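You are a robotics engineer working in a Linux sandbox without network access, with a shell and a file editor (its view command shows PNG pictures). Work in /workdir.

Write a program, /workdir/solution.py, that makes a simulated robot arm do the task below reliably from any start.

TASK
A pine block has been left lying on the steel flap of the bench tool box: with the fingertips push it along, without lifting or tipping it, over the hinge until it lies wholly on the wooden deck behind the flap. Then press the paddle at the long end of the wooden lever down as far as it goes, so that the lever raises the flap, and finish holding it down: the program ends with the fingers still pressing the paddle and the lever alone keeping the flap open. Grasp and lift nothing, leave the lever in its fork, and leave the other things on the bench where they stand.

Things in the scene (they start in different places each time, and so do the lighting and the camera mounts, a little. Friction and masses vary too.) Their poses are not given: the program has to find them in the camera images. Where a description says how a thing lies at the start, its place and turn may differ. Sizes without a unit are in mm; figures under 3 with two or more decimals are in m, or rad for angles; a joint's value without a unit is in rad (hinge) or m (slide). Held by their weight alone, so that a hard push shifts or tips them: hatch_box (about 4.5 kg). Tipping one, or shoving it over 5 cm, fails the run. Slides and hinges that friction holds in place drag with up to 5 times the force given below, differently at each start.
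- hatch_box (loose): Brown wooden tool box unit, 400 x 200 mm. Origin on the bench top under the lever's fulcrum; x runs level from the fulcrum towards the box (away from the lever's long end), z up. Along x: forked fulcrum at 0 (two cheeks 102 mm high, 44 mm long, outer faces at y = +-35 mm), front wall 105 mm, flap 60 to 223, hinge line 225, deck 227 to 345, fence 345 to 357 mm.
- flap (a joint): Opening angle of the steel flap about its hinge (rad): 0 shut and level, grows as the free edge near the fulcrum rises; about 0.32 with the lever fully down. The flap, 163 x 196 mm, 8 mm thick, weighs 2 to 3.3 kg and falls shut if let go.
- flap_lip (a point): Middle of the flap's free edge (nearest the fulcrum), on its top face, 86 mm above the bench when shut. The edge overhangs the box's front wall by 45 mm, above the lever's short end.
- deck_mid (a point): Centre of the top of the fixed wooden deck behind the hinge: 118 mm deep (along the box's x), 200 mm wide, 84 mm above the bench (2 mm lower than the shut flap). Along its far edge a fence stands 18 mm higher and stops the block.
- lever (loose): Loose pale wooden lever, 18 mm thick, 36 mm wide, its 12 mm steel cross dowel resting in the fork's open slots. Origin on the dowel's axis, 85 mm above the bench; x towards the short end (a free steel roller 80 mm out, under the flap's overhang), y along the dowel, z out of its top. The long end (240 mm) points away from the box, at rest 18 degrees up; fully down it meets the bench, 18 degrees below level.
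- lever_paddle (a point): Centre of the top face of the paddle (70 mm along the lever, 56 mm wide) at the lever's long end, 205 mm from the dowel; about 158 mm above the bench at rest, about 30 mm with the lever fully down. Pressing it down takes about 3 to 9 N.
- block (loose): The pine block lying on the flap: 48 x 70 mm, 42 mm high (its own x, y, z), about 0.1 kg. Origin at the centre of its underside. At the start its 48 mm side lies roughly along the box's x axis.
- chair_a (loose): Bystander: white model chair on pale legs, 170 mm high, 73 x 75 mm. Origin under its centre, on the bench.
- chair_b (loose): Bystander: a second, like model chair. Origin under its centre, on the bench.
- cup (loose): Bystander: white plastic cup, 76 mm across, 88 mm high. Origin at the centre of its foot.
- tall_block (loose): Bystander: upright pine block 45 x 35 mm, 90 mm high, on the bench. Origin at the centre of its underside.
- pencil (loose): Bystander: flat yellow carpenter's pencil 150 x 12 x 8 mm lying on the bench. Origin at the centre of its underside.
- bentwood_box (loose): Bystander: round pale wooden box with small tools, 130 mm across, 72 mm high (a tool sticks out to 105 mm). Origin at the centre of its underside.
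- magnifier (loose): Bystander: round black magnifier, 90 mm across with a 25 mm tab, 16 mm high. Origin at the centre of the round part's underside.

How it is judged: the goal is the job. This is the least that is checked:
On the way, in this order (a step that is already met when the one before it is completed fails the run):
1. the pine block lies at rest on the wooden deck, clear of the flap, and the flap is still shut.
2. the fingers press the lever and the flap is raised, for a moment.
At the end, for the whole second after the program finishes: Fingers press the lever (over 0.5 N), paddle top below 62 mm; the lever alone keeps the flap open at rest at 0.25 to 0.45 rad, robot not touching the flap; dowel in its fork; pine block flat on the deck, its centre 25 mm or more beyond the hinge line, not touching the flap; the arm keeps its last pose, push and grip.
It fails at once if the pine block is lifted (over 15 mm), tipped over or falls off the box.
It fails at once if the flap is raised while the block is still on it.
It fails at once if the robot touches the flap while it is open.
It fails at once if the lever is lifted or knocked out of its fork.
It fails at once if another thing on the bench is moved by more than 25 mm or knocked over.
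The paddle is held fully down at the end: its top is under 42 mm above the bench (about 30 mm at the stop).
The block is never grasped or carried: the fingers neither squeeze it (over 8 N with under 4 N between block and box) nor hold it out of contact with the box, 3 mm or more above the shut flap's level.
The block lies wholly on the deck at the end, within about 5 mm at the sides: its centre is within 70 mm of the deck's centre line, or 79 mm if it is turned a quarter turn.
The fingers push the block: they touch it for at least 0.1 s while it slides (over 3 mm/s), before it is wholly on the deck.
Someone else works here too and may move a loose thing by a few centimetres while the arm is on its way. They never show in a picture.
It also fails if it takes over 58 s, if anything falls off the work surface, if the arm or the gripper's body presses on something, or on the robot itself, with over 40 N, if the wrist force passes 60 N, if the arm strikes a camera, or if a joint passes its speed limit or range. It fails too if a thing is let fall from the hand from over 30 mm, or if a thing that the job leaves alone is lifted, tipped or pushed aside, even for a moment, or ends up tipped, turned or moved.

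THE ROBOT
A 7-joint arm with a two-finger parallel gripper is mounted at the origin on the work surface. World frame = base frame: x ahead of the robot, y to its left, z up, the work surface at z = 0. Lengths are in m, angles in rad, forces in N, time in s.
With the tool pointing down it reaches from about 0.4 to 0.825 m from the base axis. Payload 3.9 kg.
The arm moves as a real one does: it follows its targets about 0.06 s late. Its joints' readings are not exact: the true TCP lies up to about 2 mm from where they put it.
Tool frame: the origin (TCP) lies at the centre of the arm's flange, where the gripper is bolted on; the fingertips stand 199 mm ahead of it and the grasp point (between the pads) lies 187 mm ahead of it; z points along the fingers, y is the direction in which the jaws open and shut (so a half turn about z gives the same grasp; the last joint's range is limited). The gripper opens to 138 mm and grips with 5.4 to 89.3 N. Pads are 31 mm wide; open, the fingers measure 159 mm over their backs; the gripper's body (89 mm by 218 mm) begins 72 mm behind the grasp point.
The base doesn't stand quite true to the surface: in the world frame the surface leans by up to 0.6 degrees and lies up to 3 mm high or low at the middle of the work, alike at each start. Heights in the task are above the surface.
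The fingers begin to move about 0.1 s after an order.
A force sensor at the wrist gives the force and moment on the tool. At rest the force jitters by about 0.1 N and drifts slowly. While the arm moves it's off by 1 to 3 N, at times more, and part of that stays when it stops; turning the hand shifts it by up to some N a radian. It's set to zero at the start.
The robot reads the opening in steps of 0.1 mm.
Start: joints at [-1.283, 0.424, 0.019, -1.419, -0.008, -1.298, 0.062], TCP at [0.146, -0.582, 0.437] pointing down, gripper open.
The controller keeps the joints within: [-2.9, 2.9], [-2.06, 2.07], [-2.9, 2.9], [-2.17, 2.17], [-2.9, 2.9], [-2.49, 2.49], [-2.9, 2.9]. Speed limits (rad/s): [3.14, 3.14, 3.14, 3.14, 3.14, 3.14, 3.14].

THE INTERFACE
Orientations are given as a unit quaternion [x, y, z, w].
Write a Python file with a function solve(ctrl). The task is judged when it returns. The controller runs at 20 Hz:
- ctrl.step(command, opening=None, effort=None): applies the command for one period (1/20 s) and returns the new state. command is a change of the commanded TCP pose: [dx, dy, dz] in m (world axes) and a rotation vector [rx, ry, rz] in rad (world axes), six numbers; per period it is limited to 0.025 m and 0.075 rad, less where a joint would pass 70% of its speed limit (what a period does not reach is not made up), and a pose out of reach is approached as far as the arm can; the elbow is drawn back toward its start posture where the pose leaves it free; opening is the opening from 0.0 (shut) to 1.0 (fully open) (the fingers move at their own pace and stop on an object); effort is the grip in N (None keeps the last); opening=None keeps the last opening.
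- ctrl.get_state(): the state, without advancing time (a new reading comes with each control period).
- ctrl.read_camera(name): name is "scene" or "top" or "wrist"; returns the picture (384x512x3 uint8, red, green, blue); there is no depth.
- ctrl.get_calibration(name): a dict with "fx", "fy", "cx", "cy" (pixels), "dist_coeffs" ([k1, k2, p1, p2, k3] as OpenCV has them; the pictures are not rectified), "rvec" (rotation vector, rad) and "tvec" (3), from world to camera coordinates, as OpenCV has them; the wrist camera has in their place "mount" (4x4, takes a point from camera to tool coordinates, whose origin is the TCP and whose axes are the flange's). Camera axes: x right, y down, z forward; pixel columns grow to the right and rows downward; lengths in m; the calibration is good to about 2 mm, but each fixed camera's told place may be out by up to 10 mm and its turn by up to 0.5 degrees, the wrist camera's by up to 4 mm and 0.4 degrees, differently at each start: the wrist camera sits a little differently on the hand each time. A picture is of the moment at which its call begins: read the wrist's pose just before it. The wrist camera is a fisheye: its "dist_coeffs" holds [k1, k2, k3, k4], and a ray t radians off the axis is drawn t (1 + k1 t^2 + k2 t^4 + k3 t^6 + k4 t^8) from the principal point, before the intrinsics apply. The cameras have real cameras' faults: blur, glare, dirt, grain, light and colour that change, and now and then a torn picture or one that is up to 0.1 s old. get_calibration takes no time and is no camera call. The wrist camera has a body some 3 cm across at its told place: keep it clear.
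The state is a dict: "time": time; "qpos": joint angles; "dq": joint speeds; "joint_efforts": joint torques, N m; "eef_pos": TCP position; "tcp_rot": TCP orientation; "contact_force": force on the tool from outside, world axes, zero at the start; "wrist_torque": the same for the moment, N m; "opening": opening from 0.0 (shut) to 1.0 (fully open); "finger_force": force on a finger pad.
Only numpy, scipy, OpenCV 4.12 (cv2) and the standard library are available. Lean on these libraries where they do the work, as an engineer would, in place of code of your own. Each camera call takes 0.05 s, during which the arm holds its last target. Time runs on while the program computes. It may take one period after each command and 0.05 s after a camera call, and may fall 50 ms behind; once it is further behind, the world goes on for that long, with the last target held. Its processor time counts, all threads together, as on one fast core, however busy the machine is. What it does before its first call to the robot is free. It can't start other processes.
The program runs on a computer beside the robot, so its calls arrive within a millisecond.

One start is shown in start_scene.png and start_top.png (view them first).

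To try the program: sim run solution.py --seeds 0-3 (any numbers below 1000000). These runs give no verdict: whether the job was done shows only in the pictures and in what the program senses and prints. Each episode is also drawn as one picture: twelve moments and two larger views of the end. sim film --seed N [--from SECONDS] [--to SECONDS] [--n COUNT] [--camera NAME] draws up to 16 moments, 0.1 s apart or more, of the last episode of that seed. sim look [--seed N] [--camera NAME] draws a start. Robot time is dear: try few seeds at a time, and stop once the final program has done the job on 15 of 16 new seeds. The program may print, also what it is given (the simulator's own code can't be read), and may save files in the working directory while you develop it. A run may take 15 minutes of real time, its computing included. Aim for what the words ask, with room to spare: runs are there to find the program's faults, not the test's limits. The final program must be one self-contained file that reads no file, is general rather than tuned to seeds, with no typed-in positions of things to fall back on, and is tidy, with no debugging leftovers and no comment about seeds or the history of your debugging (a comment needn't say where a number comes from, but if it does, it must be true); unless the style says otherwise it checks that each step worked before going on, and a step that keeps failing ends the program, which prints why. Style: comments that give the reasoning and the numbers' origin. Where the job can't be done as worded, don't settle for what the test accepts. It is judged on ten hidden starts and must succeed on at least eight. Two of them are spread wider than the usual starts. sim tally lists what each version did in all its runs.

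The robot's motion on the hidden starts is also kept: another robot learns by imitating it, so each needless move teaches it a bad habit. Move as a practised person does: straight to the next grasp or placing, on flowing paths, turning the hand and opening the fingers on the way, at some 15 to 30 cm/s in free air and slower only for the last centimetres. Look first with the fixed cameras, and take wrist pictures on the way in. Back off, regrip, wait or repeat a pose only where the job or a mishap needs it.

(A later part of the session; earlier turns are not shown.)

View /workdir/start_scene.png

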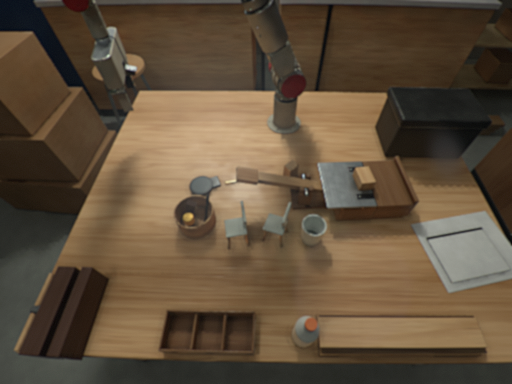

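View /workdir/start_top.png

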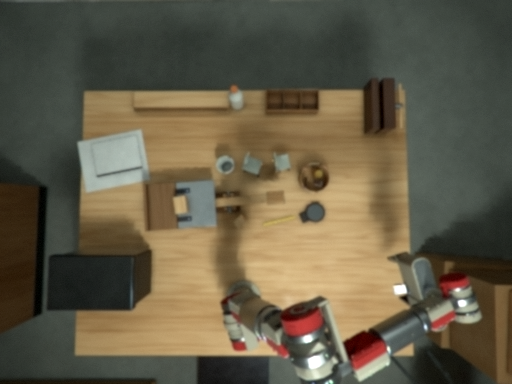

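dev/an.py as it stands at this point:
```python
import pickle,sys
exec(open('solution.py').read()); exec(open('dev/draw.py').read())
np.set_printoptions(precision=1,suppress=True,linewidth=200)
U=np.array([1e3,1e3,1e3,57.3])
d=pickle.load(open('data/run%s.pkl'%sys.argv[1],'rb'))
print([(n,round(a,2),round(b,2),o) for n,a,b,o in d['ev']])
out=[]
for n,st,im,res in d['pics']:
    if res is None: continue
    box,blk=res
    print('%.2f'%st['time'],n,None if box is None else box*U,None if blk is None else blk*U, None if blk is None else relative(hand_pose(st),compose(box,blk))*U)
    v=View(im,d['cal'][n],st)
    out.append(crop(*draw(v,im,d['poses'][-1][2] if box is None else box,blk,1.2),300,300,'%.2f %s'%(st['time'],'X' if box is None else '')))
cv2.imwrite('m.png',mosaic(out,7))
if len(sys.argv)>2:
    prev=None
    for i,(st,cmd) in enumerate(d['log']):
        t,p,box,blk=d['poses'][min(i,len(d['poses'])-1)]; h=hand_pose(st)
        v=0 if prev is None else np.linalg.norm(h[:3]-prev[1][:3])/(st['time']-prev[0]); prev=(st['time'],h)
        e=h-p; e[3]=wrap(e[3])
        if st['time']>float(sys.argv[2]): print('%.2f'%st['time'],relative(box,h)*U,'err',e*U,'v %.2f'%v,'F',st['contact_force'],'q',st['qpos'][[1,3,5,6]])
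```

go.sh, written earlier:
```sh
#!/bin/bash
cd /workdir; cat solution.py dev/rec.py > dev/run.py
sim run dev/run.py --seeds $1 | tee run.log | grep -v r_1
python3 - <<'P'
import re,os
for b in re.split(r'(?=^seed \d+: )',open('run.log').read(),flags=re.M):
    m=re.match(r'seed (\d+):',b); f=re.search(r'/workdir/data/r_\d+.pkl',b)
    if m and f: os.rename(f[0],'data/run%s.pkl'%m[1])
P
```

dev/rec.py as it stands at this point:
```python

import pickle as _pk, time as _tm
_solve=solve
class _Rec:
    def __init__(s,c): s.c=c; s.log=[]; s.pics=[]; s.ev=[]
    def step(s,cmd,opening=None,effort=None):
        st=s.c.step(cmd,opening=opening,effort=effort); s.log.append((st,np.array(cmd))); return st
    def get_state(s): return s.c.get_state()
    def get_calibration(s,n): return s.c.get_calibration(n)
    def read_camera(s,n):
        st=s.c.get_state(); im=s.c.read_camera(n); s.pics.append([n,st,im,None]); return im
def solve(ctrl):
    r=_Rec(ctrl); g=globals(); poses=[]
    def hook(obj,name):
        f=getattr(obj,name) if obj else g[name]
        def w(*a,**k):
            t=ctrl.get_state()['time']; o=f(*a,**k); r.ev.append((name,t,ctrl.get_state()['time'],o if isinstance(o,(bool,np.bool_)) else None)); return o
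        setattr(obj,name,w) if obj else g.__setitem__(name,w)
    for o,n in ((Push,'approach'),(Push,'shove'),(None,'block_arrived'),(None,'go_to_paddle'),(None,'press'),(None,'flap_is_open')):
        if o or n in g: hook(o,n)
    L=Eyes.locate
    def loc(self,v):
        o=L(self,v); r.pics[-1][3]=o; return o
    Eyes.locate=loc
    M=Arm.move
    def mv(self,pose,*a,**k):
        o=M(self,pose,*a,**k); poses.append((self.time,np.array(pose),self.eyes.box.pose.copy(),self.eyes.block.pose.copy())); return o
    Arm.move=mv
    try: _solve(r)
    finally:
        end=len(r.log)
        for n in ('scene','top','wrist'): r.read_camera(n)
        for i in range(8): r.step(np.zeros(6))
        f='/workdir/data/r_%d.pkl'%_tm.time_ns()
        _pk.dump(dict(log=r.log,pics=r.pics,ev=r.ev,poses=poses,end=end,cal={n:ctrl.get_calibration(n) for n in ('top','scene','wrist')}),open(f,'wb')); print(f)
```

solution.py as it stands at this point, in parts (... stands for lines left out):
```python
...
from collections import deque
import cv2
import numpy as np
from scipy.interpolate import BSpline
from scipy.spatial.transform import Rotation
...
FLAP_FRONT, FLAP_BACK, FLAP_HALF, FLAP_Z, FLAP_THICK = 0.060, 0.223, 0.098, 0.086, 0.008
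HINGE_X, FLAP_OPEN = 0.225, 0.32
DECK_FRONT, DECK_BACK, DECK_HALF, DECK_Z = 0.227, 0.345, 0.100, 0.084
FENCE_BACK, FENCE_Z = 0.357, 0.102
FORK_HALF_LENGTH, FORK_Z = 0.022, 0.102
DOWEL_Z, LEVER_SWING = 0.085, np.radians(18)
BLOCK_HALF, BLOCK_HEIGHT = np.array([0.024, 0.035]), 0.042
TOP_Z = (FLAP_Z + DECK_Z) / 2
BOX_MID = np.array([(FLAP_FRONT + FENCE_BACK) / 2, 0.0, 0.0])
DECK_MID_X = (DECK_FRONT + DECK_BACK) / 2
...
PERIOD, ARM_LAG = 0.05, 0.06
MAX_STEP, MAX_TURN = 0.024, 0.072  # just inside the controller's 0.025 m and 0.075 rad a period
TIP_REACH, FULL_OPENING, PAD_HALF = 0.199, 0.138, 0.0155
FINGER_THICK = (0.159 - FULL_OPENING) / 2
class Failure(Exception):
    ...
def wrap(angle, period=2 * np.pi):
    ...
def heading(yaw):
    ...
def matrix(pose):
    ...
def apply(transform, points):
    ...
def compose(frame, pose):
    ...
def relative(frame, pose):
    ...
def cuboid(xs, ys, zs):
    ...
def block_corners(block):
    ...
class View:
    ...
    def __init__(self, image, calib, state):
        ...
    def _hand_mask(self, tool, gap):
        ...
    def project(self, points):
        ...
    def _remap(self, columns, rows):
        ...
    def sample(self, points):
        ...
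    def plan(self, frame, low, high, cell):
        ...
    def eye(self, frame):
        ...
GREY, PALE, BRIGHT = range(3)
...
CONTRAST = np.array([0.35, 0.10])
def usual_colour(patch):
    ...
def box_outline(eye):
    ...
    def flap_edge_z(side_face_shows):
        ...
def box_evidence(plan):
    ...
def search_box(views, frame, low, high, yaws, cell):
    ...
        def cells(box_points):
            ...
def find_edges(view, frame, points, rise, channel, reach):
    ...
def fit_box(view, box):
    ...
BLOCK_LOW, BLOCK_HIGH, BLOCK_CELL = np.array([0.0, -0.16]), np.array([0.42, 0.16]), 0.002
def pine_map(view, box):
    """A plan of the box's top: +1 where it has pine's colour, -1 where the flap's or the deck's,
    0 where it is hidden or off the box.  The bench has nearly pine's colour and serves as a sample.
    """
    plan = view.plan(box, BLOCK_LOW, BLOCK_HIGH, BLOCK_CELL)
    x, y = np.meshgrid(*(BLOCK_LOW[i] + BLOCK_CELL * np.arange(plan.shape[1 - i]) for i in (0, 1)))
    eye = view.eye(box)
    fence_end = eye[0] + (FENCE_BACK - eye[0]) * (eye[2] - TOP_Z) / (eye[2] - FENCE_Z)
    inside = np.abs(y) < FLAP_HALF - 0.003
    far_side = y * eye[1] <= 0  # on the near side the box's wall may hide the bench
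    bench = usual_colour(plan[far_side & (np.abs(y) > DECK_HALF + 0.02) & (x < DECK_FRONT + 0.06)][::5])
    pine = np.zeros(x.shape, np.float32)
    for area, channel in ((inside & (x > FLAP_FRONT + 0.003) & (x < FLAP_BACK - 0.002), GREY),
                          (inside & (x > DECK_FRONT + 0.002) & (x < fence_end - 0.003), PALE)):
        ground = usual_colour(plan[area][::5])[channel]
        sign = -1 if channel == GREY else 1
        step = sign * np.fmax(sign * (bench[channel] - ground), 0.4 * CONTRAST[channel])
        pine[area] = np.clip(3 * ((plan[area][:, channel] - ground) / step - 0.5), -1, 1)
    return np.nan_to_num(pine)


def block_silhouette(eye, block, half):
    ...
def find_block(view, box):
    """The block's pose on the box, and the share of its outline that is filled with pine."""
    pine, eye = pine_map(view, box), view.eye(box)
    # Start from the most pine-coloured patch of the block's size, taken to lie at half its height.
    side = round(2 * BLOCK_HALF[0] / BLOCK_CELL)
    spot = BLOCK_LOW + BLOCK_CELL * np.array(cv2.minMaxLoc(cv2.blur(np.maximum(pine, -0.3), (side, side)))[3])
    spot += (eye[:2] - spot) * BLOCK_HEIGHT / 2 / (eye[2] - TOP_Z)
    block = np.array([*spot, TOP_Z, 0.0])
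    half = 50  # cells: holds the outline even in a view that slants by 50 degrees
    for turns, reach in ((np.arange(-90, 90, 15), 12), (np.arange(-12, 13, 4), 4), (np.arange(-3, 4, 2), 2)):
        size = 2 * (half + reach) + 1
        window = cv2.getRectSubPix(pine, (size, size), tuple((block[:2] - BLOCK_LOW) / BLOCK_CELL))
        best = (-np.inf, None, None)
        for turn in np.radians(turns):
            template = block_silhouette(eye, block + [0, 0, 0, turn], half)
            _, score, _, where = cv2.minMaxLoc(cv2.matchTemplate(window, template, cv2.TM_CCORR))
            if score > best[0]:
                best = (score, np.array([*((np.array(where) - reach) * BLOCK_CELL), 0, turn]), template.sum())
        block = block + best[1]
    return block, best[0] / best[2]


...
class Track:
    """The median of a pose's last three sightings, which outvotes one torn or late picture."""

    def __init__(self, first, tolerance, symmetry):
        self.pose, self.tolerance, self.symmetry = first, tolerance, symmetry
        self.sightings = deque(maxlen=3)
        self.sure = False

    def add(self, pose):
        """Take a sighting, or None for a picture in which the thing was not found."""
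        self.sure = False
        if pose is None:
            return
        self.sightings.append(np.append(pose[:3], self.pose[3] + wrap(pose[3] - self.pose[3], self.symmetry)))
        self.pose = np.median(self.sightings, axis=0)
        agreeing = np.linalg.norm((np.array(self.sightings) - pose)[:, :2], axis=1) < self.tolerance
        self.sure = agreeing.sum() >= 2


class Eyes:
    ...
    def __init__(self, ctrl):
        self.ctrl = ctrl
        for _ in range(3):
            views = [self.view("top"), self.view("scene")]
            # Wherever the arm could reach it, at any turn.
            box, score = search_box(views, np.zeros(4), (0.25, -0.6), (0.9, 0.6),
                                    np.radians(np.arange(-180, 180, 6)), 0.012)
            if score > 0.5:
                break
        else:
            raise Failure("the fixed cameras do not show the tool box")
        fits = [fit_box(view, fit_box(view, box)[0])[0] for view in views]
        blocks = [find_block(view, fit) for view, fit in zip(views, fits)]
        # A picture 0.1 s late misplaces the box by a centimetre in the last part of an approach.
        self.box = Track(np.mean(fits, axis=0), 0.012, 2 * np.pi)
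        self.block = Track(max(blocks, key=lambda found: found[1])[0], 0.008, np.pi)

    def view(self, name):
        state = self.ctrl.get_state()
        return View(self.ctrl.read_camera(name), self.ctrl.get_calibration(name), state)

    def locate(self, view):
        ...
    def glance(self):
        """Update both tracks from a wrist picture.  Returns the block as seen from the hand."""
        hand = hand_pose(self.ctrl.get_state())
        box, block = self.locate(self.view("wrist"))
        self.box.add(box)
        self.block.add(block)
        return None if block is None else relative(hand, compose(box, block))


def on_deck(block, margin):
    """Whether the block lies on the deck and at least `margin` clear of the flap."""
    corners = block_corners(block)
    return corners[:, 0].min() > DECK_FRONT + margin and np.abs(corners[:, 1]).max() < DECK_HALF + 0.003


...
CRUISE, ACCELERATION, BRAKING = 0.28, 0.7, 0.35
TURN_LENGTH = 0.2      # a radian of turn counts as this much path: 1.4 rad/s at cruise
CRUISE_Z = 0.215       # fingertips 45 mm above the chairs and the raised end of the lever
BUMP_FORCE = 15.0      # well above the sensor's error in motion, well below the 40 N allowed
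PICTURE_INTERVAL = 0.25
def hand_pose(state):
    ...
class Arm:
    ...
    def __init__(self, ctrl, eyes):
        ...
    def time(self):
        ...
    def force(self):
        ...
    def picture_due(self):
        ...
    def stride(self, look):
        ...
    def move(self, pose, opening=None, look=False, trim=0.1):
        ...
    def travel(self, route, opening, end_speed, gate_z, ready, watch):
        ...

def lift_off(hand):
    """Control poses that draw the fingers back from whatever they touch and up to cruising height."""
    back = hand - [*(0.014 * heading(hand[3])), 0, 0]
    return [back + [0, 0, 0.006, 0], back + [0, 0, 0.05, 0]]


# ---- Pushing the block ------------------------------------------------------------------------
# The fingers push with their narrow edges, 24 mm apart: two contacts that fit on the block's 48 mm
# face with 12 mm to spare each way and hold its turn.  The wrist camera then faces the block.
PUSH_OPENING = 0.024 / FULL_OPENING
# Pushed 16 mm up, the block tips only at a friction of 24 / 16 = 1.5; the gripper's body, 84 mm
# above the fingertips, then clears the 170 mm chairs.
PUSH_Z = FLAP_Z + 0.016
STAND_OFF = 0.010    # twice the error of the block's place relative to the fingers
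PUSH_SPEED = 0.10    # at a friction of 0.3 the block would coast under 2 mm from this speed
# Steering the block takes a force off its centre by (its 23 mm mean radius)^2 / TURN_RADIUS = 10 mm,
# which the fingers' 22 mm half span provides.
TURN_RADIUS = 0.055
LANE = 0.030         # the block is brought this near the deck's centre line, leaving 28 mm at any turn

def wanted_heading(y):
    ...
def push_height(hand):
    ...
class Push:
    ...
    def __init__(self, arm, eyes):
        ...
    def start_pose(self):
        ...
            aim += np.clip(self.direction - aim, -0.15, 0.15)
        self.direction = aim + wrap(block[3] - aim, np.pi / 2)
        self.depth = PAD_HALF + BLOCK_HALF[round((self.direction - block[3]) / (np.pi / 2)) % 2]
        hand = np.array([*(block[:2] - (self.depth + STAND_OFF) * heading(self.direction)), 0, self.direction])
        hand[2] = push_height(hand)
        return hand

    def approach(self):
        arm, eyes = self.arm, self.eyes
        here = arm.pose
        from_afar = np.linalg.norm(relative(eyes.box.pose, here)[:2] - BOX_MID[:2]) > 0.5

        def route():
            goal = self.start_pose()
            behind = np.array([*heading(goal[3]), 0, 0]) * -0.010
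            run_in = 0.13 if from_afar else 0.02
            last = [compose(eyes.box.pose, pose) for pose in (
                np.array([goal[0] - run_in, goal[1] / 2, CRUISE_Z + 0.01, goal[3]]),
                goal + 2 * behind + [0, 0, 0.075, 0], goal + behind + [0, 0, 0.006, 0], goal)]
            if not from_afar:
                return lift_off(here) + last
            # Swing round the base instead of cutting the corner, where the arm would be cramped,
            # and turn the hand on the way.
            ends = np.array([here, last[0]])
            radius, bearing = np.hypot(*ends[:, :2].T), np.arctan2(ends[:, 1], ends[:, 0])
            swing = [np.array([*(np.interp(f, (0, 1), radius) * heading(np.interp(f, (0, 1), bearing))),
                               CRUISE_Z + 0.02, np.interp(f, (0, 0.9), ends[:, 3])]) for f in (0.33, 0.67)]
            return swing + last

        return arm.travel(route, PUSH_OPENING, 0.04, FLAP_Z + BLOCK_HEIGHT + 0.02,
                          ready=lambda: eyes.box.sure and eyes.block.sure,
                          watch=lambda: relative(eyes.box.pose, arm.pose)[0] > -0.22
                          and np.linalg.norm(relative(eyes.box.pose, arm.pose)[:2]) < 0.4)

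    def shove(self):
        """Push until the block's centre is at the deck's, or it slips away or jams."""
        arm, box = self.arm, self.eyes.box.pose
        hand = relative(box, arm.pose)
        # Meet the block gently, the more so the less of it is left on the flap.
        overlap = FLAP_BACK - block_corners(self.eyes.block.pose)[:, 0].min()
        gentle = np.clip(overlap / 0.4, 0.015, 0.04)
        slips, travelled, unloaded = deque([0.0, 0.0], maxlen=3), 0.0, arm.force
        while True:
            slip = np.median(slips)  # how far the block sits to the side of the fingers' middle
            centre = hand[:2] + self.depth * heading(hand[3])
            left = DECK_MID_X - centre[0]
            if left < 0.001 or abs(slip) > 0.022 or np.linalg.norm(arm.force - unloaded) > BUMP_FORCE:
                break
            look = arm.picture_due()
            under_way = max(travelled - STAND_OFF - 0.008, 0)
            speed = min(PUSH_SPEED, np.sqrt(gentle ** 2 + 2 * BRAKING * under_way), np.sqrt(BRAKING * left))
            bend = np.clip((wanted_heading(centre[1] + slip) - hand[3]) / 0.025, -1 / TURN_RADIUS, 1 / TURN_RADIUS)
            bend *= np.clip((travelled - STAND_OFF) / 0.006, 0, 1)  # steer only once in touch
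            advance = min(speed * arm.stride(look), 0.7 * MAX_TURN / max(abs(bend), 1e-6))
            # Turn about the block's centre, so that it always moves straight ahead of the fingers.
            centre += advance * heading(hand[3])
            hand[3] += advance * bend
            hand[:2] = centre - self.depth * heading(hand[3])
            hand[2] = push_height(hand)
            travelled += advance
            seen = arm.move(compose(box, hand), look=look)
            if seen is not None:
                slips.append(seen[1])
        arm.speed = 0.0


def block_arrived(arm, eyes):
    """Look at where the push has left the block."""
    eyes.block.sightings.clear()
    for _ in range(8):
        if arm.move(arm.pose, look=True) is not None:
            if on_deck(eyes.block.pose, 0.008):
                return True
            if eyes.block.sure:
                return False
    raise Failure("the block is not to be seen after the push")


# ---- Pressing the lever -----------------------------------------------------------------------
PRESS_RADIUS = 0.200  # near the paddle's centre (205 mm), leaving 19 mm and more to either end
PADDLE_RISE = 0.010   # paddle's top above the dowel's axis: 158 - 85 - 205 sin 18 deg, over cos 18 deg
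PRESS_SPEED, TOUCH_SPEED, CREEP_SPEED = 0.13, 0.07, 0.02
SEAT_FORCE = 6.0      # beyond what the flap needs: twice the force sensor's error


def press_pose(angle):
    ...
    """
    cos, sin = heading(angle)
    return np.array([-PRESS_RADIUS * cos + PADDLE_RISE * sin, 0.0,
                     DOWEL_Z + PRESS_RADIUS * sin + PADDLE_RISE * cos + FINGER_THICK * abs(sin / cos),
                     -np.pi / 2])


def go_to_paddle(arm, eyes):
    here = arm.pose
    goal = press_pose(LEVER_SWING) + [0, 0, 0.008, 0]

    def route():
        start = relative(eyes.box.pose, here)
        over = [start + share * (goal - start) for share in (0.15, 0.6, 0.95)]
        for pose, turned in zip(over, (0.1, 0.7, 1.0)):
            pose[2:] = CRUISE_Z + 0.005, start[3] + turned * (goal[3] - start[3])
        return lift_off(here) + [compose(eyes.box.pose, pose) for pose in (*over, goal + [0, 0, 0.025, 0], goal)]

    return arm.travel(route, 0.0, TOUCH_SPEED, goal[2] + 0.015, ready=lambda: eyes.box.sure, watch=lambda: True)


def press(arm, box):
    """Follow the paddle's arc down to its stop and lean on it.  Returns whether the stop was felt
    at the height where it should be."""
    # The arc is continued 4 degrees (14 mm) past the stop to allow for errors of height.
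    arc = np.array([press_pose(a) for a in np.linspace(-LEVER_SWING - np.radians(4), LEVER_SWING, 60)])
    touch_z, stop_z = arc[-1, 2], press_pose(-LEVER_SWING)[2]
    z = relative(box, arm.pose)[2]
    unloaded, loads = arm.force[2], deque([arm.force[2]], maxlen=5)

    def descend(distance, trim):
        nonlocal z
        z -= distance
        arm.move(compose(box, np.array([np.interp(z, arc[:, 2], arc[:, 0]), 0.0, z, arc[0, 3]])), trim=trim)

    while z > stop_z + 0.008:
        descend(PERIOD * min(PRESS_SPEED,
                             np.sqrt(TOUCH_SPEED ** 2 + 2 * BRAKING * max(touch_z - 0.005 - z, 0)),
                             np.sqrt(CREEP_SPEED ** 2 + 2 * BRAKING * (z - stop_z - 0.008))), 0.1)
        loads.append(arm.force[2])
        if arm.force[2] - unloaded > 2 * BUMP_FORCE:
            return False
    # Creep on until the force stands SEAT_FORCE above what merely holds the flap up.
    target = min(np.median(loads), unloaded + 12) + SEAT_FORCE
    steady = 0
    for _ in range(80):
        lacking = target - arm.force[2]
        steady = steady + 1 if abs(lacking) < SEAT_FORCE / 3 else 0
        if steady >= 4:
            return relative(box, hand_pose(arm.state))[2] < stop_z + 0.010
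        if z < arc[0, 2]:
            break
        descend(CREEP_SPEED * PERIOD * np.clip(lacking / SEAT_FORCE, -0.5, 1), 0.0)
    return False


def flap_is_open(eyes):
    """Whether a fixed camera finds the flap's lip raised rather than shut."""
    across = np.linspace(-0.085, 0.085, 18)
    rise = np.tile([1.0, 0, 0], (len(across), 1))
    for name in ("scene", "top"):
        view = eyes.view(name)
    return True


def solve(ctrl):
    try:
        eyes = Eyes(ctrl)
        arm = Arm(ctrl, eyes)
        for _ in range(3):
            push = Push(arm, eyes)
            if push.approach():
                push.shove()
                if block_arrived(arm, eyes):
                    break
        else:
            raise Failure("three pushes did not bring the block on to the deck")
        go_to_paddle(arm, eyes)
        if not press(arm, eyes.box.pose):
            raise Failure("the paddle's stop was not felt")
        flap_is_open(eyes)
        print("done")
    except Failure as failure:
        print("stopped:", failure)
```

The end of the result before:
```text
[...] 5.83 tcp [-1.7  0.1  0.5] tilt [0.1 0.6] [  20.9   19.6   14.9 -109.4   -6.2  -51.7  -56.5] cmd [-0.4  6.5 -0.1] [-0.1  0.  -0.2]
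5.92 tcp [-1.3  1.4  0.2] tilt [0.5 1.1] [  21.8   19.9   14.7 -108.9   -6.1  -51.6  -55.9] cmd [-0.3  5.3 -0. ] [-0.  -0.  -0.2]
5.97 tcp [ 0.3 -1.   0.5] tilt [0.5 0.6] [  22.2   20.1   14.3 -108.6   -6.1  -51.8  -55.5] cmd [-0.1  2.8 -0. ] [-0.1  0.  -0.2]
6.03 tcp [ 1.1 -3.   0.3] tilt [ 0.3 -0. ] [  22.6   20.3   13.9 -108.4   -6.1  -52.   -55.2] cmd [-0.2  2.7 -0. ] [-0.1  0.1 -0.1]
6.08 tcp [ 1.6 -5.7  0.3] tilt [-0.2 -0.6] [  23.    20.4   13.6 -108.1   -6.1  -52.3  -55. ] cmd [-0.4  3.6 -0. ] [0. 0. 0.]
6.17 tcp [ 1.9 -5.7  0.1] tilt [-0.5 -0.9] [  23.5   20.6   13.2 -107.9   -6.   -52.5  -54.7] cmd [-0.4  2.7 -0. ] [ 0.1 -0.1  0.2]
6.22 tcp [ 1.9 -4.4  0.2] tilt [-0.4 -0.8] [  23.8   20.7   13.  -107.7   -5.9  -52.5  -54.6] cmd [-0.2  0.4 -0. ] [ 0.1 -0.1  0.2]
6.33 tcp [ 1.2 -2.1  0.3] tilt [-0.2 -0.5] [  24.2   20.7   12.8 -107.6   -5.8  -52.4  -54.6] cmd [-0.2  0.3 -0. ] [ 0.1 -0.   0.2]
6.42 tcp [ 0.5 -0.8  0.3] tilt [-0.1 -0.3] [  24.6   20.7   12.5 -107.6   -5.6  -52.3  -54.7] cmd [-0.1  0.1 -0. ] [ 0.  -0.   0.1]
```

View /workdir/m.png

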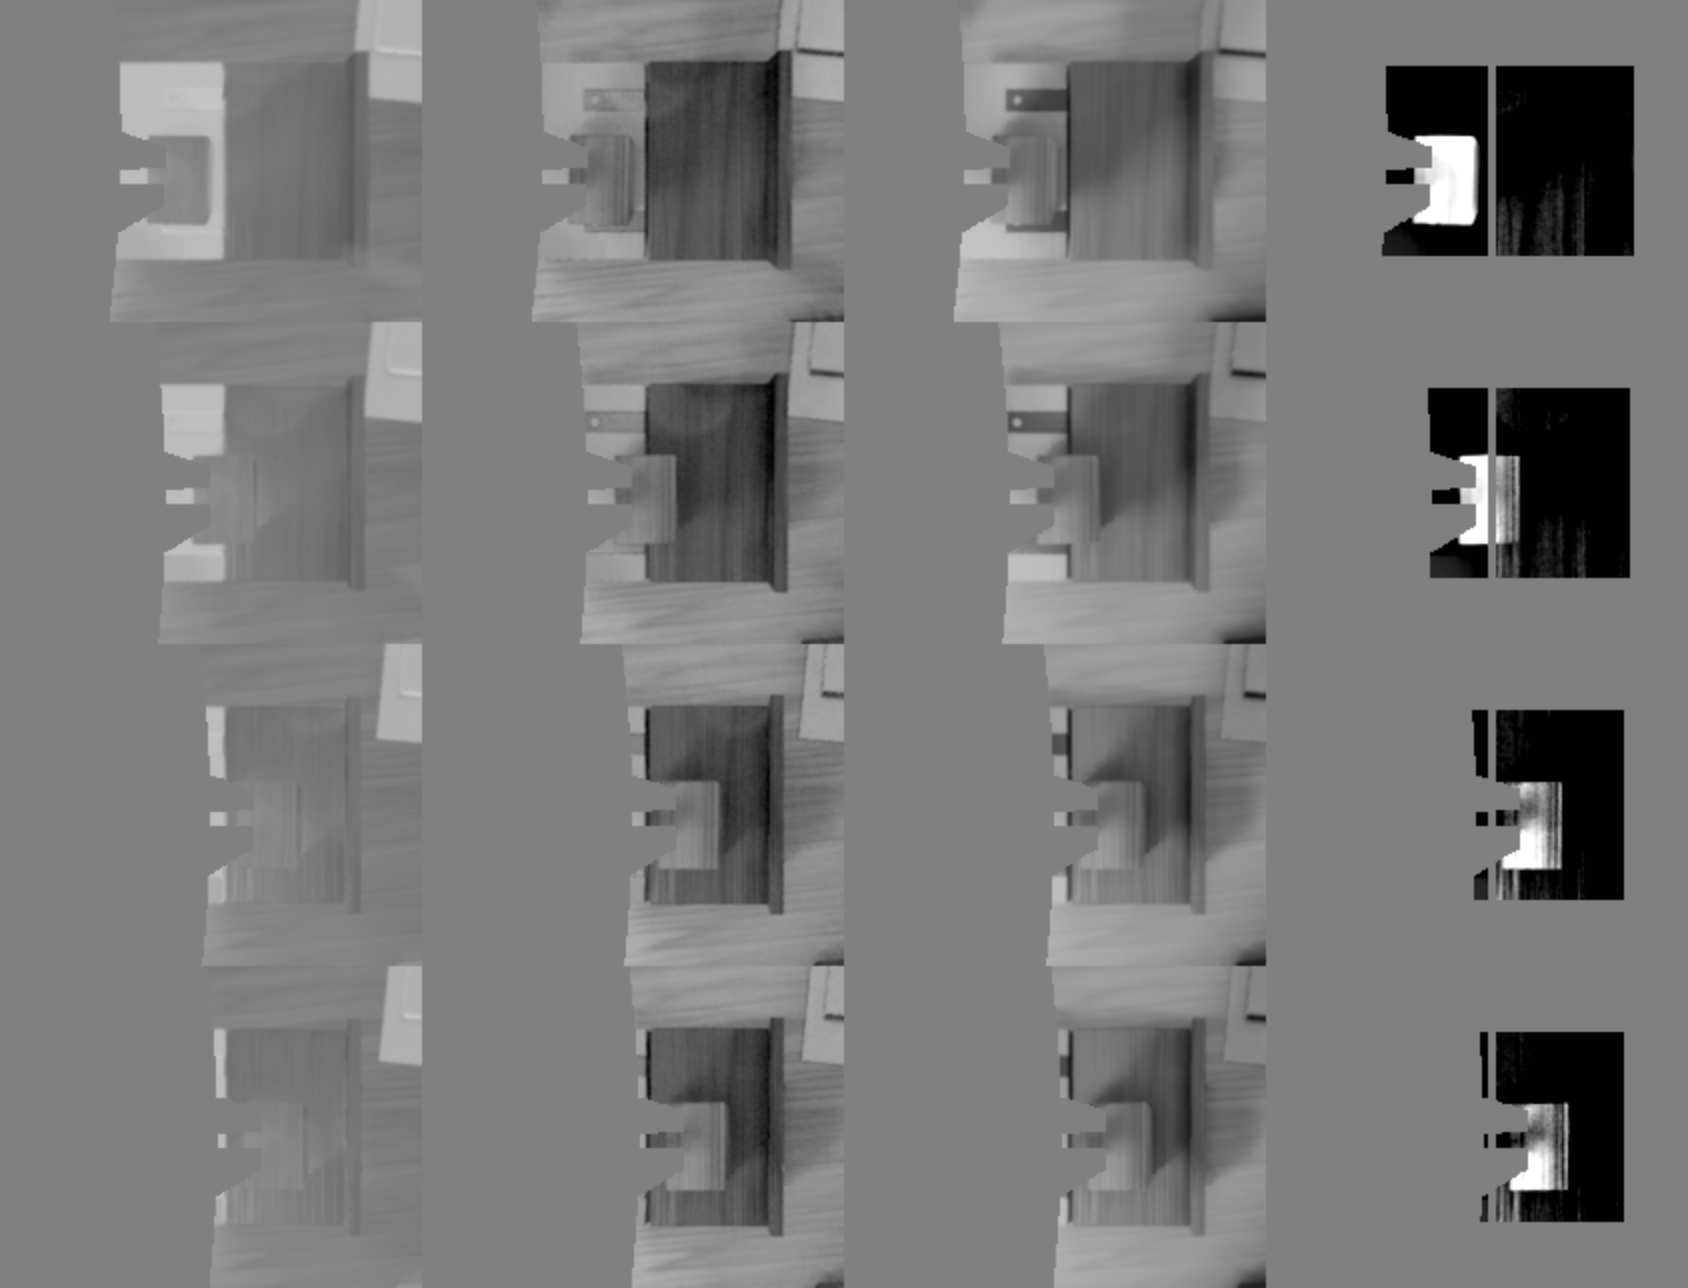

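```bash
cd /workdir; cat > dev/id.py <<'E'
import pickle,glob,numpy as np
from scipy import signal,optimize
np.set_printoptions(precision=3,suppress=True,linewidth=200)
runs=[]
for f in sorted(glob.glob('data/e_*')):
    d=pickle.load(open(f,'rb')); t=np.array([l[0]['time'] for l in d['log']]); runs.append((t,np.array([l[1] for l in d['log']]),np.array([l[0]['eef_pos'] for l in d['log']]),t))
d=pickle.load(open('data/run8.pkl','rb')); t=np.array([l[0]['time'] for l in d['log']]); u=np.cumsum([l[1][:3] for l in d['log']],0)+[.146,-.582,.437]
tt=np.r_[t,t-.0499]; uu=np.vstack([u,u-np.array([l[1][:3] for l in d['log']])]); o=np.argsort(tt)
runs.append((tt[o],uu[o],np.array([l[0]['eef_pos'] for l in d['log']]),t))
for name,fn in (('bearing',lambda p:np.arctan2(p[:,1],p[:,0])*.5),('radius',lambda p:np.hypot(p[:,0],p[:,1])),('z',lambda p:p[:,2])):
  for tu,u,y,ty in runs:
    g=np.arange(tu[0],tu[-1],.005); U=np.interp(g,tu,fn(u)); Y=fn(y); m=ty>1.5
    def res(p):
        w,z,k,dl,off=p
        # delayed input plus a resonance driven by its acceleration
        Ud=np.interp(g-dl,g,U); e=signal.lsim(([-k,0,0],[1,2*z*w,w*w]),Ud-Ud[0],g-g[0])[1]
        return (np.interp(ty,g,Ud+e)+off-Y)[m]*1e3
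    r=optimize.least_squares(res,[8,.3,.7,.04,0],bounds=([2,0,-1,0,-.02],[40,2,2,.2,.02]))
    print(name,r.x,'rms %.2f'%np.sqrt(np.mean(r.fun**2)),'pure delay rms %.2f'%np.std(res([8,.3,0,r.x[3],0])))
E
python3 dev/id.py
```

```text
bearing [ 8.638  0.217  1.021  0.048 -0.   ] rms 1.84 pure delay rms 4.25
bearing [ 8.334  0.333  1.037  0.049 -0.   ] rms 1.64 pure delay rms 4.30
bearing [12.448  0.204  1.158  0.063  0.   ] rms 2.70 pure delay rms 3.85
radius [ 8.172  1.185 -0.864  0.084 -0.003] rms 0.60 pure delay rms 0.71
radius [32.632  0.194  0.558  0.066 -0.002] rms 0.76 pure delay rms 0.83
radius [ 6.213  0.041  0.038  0.063 -0.   ] rms 0.73 pure delay rms 0.76
z [ 8.377  0.    -0.272  0.079  0.01 ] rms 0.83 pure delay rms 0.90
z [ 5.985  0.    -0.256  0.078  0.01 ] rms 0.71 pure delay rms 0.95
z [15.582  1.41  -1.     0.078 -0.001] rms 1.57 pure delay rms 1.67
  self.num, self.den = normalize(*system)
  num, den = normalize(num, den)   # Strips zeros, checks arrays
```

```bash
cd /workdir; python3 - <<'E'
s=open('dev/p1.py').read()
s=s.replace('''        pine[area] = np.clip(3 * ((plan[area][:, channel] - ground) / step - 0.5), -1, 1)
    return np.nan_to_num(pine)''','''        # In the hand's shadow the block shows only about 0.6 of the bench's contrast to the deck.
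        divide = 0.5 if channel == GREY else 0.35
        pine[area] = np.clip(4 * ((plan[area][:, channel] - ground) / step - divide), -1, 1)
    return np.nan_to_num(pine)''')
s=s.replace('''    """The block's pose on the box, and the share of its outline that is filled with pine."""''','''    """The block's pose on the box, and how pine-coloured (-1..1) what shows of it is."""''')
s=s.replace('''np.array([*((np.array(where) - reach) * BLOCK_CELL), 0, turn]), template.sum())
        block = block + best[1]
    return block, best[0] / best[2]''','''np.array([*((np.array(where) - reach) * BLOCK_CELL), 0, turn]), template)
        block = block + best[1]
    score, _, template = best
    shown = cv2.getRectSubPix(np.float32(pine != 0), template.shape, tuple((block[:2] - BLOCK_LOW) / BLOCK_CELL))
    return block, score / max((shown * template).sum(), 0.6 * template.sum())''')
s+='''

def flap_angle(view, box):
    """The opening angle at which the flap's two side edges best match a picture."""
    angles = np.arange(0, 0.55, 0.02)
    angle, radius, side = np.meshgrid(angles, np.linspace(0.06, 0.155, 12), (-1, 1), indexing="ij")
    grey = []
    for y in (FLAP_HALF - 0.006, FLAP_HALF + 0.006):  # just inside and just outside the edge
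        points = np.stack([HINGE_X - radius * np.cos(angle), side * y,
                           FLAP_Z - FLAP_THICK / 2 + radius * np.sin(angle)], axis=-1)
        grey.append(view.sample(apply(matrix(box), points.reshape(len(angles), -1, 3)))[..., GREY])
    return angles[np.nan_to_num(grey[0] - grey[1]).sum(axis=1).argmax()]
'''
open('dev/p1.py','w').write(s)

s=open('dev/p2.py').read()
def sub(a,b,new):
    global s
    i=s.index(a); j=s.index(b,i) if b else len(s); s=s[:i]+new+s[j:]
sub('def on_deck','# ---- Pushing','''def on_deck(block):
    """Whether the block lies wholly on the deck; the 5 mm are for the error of the sighting."""
    corners = block_corners(block)
    return corners[:, 0].min() > DECK_FRONT + 0.005 and np.abs(corners[:, 1]).max() < DECK_HALF + 0.005


# ---- Moving -----------------------------------------------------------------------------------
# The base joint was measured to ring at 1.35 Hz, which throws the hand 14 mm off per m/s^2:
# hence the gentle braking and cornering.
CRUISE, ACCELERATION, BRAKING, CORNERING = 0.28, 0.5, 0.3, 0.45
PICTURE_INTERVAL = 0.25
TURN_RATE = MAX_TURN / (1.5 * PERIOD)  # the steps next to a picture are one and a half times as long
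CRUISE_Z = 0.215   # fingertips 45 mm above the chairs and the raised end of the lever
BUMP_FORCE = 15.0  # twice the sensor's worst error seen in motion, well below the 40 N allowed


def hand_pose(state):
    rotation = Rotation.from_quat(state["tcp_rot"]).as_matrix()
    return np.append(state["eef_pos"] + TIP_REACH * rotation[:, 2], np.arctan2(rotation[1, 0], rotation[0, 0]))


def speed_profile(path, end_speed):
    """Distance along a sampled path, and the highest speed at each sample from which the hand can
    still brake for the bends, the fast turns and the end that lie ahead."""
    along = np.r_[0, np.cumsum(np.linalg.norm(np.diff(path[:, :3], axis=0), axis=1) + 1e-7)]
    slope = np.gradient(path, along, axis=0)
    bend = np.linalg.norm(np.gradient(slope[:, :3], along, axis=0), axis=1)
    limit = np.minimum(np.sqrt(CORNERING / (bend + 1e-6)), TURN_RATE / (np.abs(slope[:, 3]) + 1e-6))
    limit = np.clip(limit, 0.02, CRUISE)
    limit[-1] = end_speed
    budget = np.minimum.accumulate((limit ** 2 + 2 * BRAKING * along)[::-1])[::-1]
    return along, np.sqrt(budget - 2 * BRAKING * along)


class Arm:
    """Leads the downward hand along a stream of poses, with wrist pictures in between."""

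    def __init__(self, ctrl, eyes):
        self.ctrl, self.eyes = ctrl, eyes
        self.state = ctrl.get_state()
        self.pose = hand_pose(self.state)  # where the hand has been sent
        self.expected = self.pose.copy()   # where it should be by now, given its lag
        self.last_picture, self.just_looked = -np.inf, False
        self.speed = 0.0

    @property
    def time(self):
        return self.state["time"]

    @property
    def force(self):
        return np.asarray(self.state["contact_force"])

    def picture_due(self):
        """Whether to take a picture after the coming step (the two take a period each)."""
        return self.time - self.last_picture > PICTURE_INTERVAL - 2.5 * PERIOD

    def stride(self, look):
        """The time that the next step must cover.  The target stands still during a picture, so
        the steps before and after it make up half a period each and the motion stays even."""
        return PERIOD * (1 + 0.5 * bool(look) + 0.5 * self.just_looked)

    def move(self, pose, opening=None, look=None, trim=True):
        """One step to `pose`, then the call `look` (one picture), whose result is returned.

        The controller takes only changes and drops what it does not reach, so a small share of the
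        difference between the expected and the measured pose is added to each step: smaller still
        in the level, where more would feed the base joint's ringing.
        """
        step = np.array([*(pose[:3] - self.pose[:3]), 0, 0, pose[3] - self.pose[3]])
        if trim:
            down = Rotation.from_euler("xz", [np.pi, self.expected[3]])
            step[:3] += [0.025, 0.025, 0.06] * (self.expected[:3] + [0, 0, TIP_REACH] - self.state["eef_pos"])
            step[3:] += 0.06 * (down * Rotation.from_quat(self.state["tcp_rot"]).inv()).as_rotvec()
        self.ctrl.step(step, opening=opening)
        self.pose = np.array(pose)
        seen = look() if look else None
        before, self.state = self.time, self.ctrl.get_state()
        self.expected += (self.pose - self.expected) * (1 - np.exp(-(self.time - before) / ARM_LAG))
        self.just_looked = bool(look)
        if look:
            self.last_picture = self.time
        return seen

    def travel(self, route, opening, end_speed, gate_z, ready, camera, give_up=lambda: False):
        """Follow a B-spline from here through the control poses that `route()` returns.

        The route is asked anew at each step, so the path bends smoothly when the things turn out
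        to lie elsewhere.  `camera()` says which picture to take when one is due, if any.  The hand
        comes down below `gate_z` only once `ready()`.  Returns False if it bumped into something
        or braked to a halt because of `give_up()`.
        """
        start, eased = self.pose, np.array(route())
        controls = eased.copy()
        knots = np.r_[0, 0, 0, np.linspace(0, 1, len(controls) - 1), 1, 1, 1]
        grid = np.linspace(0, 1, 300)
        progress, waited, unloaded = 0.0, 0.0, self.force
        while progress < 1:
            wanted = np.array(route())
            eased += 0.35 * (wanted - eased)  # two filters in a row: no jump in speed
            controls += 0.35 * (eased - controls)
            spline = BSpline(knots, np.vstack([start, controls]), 3)
            path = spline(grid)
            along, allowed = speed_profile(path, end_speed)
            done = np.interp(progress, grid, along)
            look = camera() if self.picture_due() else None
            stride = self.stride(look)
            if give_up():
                self.speed = max(self.speed - ACCELERATION * stride, 0.0)
                if self.speed == 0:
                    return False
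            else:
                self.speed = min(self.speed + ACCELERATION * stride,
                                 np.interp(done + self.speed * stride / 2, along, allowed))
            to_gate = along[np.flatnonzero(path[:, 2] > gate_z)[-1]] - done
            settled = np.linalg.norm((wanted - controls)[-1, :3]) < 0.008
            if to_gate > -0.002 and not (settled and ready()):
                to_gate = max(to_gate, 0)
                self.speed = min(self.speed, np.sqrt(2 * ACCELERATION * to_gate), to_gate / stride)
                waited += stride * (to_gate < 0.002)
                if waited > 4:
                    raise Failure("the cameras give no steady sight of the box and the block")
            progress = np.interp(done + self.speed * stride, along, grid)
            self.move(spline(progress), opening, look)
            if np.linalg.norm(self.force - unloaded) > BUMP_FORCE:
                self.speed = 0.0
                return False
        return True


def lift_off(hand):
    """Control poses that draw the fingers back from whatever they touch and start them upwards."""
    back = np.array([*heading(hand[3]), 0, 0]) * -0.012
    return [hand + back + [0, 0, 0.008, 0], hand + 2 * back + [0, 0, 0.06, 0]]


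''')
s=s.replace("STAND_OFF = 0.010    # twice","STAND_OFF = 0.012    # over twice")
sub('    def approach(self)','# ---- Pressing','''    def approach(self):
        arm, eyes = self.arm, self.eyes
        here = arm.pose

        def distance(pose):
            return np.linalg.norm((relative(eyes.box.pose, pose)[:3] - BOX_MID)[:2])

        from_afar = distance(here) > 0.5

        def route():
            goal = self.start_pose()
            behind = np.array([*heading(goal[3]), 0, 0]) * -0.010
            # From afar the hand glides in along the lever, where the chairs are not.
            above = [goal[0] - 0.13, goal[1] / 2] if from_afar else (goal + 3 * behind)[:2]
            last = [compose(eyes.box.pose, pose) for pose in (
                np.array([*above, CRUISE_Z + 0.01, goal[3]]),
                goal + 3 * behind + [0, 0, 0.07, 0], goal + behind + [0, 0, 0.006, 0], goal)]
            if not from_afar:
                return lift_off(here) + last
            # Swing round the base instead of cutting the corner, where the arm would be cramped,
            # and turn the hand evenly all the way.
            ends = np.array([here, last[0]])
            radius, bearing = np.hypot(*ends[:, :2].T), np.arctan2(ends[:, 1], ends[:, 0])
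            turn = last[0][3] - here[3]
            last[0][3] -= 0.12 * turn
            return [np.array([*(np.interp(share, (0, 1), radius) * heading(np.interp(share, (0, 1), bearing))),
                              CRUISE_Z + 0.02, here[3] + 0.88 * share * turn]) for share in (0.33, 0.67)] + last

        return arm.travel(route, PUSH_OPENING, 0.04, FLAP_Z + BLOCK_HEIGHT + 0.02,
                          ready=lambda: eyes.box.sure and eyes.block.sure,
                          camera=lambda: eyes.glance if distance(arm.pose) < 0.42 else None)

    def shove(self):
        """Push the block's centre to the deck's.  Returns False if it slips away or jams."""
        arm, eyes, box = self.arm, self.eyes, self.eyes.box.pose
        hand = relative(box, arm.pose)
        # Meet the block gently, the more so the less of it is left on the flap.
        overlap = FLAP_BACK - block_corners(eyes.block.pose)[:, 0].min()
        gentle = np.clip(overlap / 0.4, 0.015, 0.04)
        slips, travelled, unloaded = deque([0.0, 0.0], maxlen=3), 0.0, arm.force
        while True:
            slip = np.median(slips)  # how far the block sits to the side of the fingers' middle
            centre = hand[:2] + self.depth * heading(hand[3])
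            left = DECK_MID_X - centre[0]
            if left < 0.001 or abs(slip) > 0.022 or np.linalg.norm(arm.force - unloaded) > BUMP_FORCE:
                break
            look = eyes.glance if arm.picture_due() else None
            stride = arm.stride(look)
            bend = np.clip((wanted_heading(centre[1] + slip) - hand[3]) / 0.025, -1 / TURN_RADIUS, 1 / TURN_RADIUS)
            bend *= np.clip((travelled - STAND_OFF) / 0.006, 0, 1)  # steer only once in touch
            arm.speed = min(gentle if travelled < STAND_OFF + 0.008 else PUSH_SPEED,
                            arm.speed + BRAKING * stride, np.sqrt(1.5 * BRAKING * left),
                            TURN_RATE / (abs(bend) + 1e-6))
            advance = arm.speed * stride
            # Turn about the block's centre, so that it always moves straight ahead of the fingers.
            centre += advance * heading(hand[3])
            hand[3] += advance * bend
            hand[:2] = centre - self.depth * heading(hand[3])
            hand[2] = push_height(hand)
            travelled += advance
            seen = arm.move(compose(box, hand), look=look)
            if seen is not None:
                slips.append(seen[1])
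        arm.speed = 0.0
        eyes.block.forget()  # the sightings so far are of a block on the move
        return left < 0.001


''')
sub('def go_to_paddle','def press(','''def go_to_paddle(arm, eyes):
    """Cross to just above the paddle, making sure on the way that the block is off the flap."""
    here = arm.pose
    goal = press_pose(LEVER_SWING) + [0, 0, 0.008, 0]
    eyes.scene_box = None

    def route():
        start = relative(eyes.box.pose, here)
        over = [start + share * (goal - start) for share in (0.2, 0.6, 0.97)]
        for pose, turned in zip(over, (0.2, 0.65, 1.0)):
            pose[2:] = CRUISE_Z + 0.005, start[3] + turned * (goal[3] - start[3])
        return lift_off(here) + [compose(eyes.box.pose, pose) for pose in (*over, goal + [0, 0, 0.02, 0], goal)]

    def camera():
        # Near the paddle the block is too far for the wrist camera, but the arm no longer hides
        # it from the scene camera.
        near = relative(eyes.box.pose, arm.pose)[0] < -0.04
        open_question = eyes.scene_box is None or not eyes.block.sightings or not on_deck(eyes.block.sightings[-1])
        return eyes.oversee if near and open_question and eyes.last_camera == "wrist" else eyes.glance

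    return arm.travel(route, 0.0, TOUCH_SPEED, goal[2] + 0.012, camera=camera,
                      ready=lambda: eyes.box.sure and eyes.block.sightings and on_deck(eyes.block.sightings[-1]),
                      give_up=lambda: eyes.block.sure and not on_deck(eyes.block.pose))


''')
s=s.replace("z - stop_z - 0.008))), 0.1)","z - stop_z - 0.008))), True)").replace("-0.5, 1), 0.0)","-0.5, 1), False)")
sub('def flap_is_open',None,'''def solve(ctrl):
    try:
        eyes = Eyes(ctrl)
        arm = Arm(ctrl, eyes)
        for _ in range(3):
            push = Push(arm, eyes)
            if push.approach() and push.shove() and go_to_paddle(arm, eyes):
                break
        else:
            raise Failure("three pushes did not bring the block on to the deck")
        if not press(arm, eyes.box.pose):
            raise Failure("the paddle's stop was not felt")
        print("done", flap_angle(eyes.view("scene"), eyes.scene_box))
    except Failure as failure:
        print("stopped:", failure)
''')
s=s.replace('''    def add(self, pose):''','''    def forget(self):
        self.sightings.clear()
        self.sure = False

    def add(self, pose):''')
s=s.replace('''        self.ctrl = ctrl
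        for _ in range(3):''','''        self.ctrl = ctrl
        self.last_camera = None
        self.scene_box = None  # the box as the scene camera, with its own errors, last placed it
        for _ in range(3):''')
s=s.replace('''        state = self.ctrl.get_state()
        return View(''','''        state, self.last_camera = self.ctrl.get_state(), name
        return View(''')
s=s.replace('''        return None if block is None else relative(hand, compose(box, block))
''','''        return None if block is None else relative(hand, compose(box, block))

    def oversee(self):
        """Update the block's track from the scene camera, whose errors cancel in the box's frame."""
        self.scene_box, block = self.locate(self.view("scene"))
        self.block.add(block)
''')
open('dev/p2.py','w').write(s)
E
sed -i "s/(None,'block_arrived'),//; s/,(None,'flap_is_open')//" dev/rec.py
cat dev/p1.py dev/p2.py > solution.py; dev/go.sh 8; python3 dev/an.py 8 2.5
```

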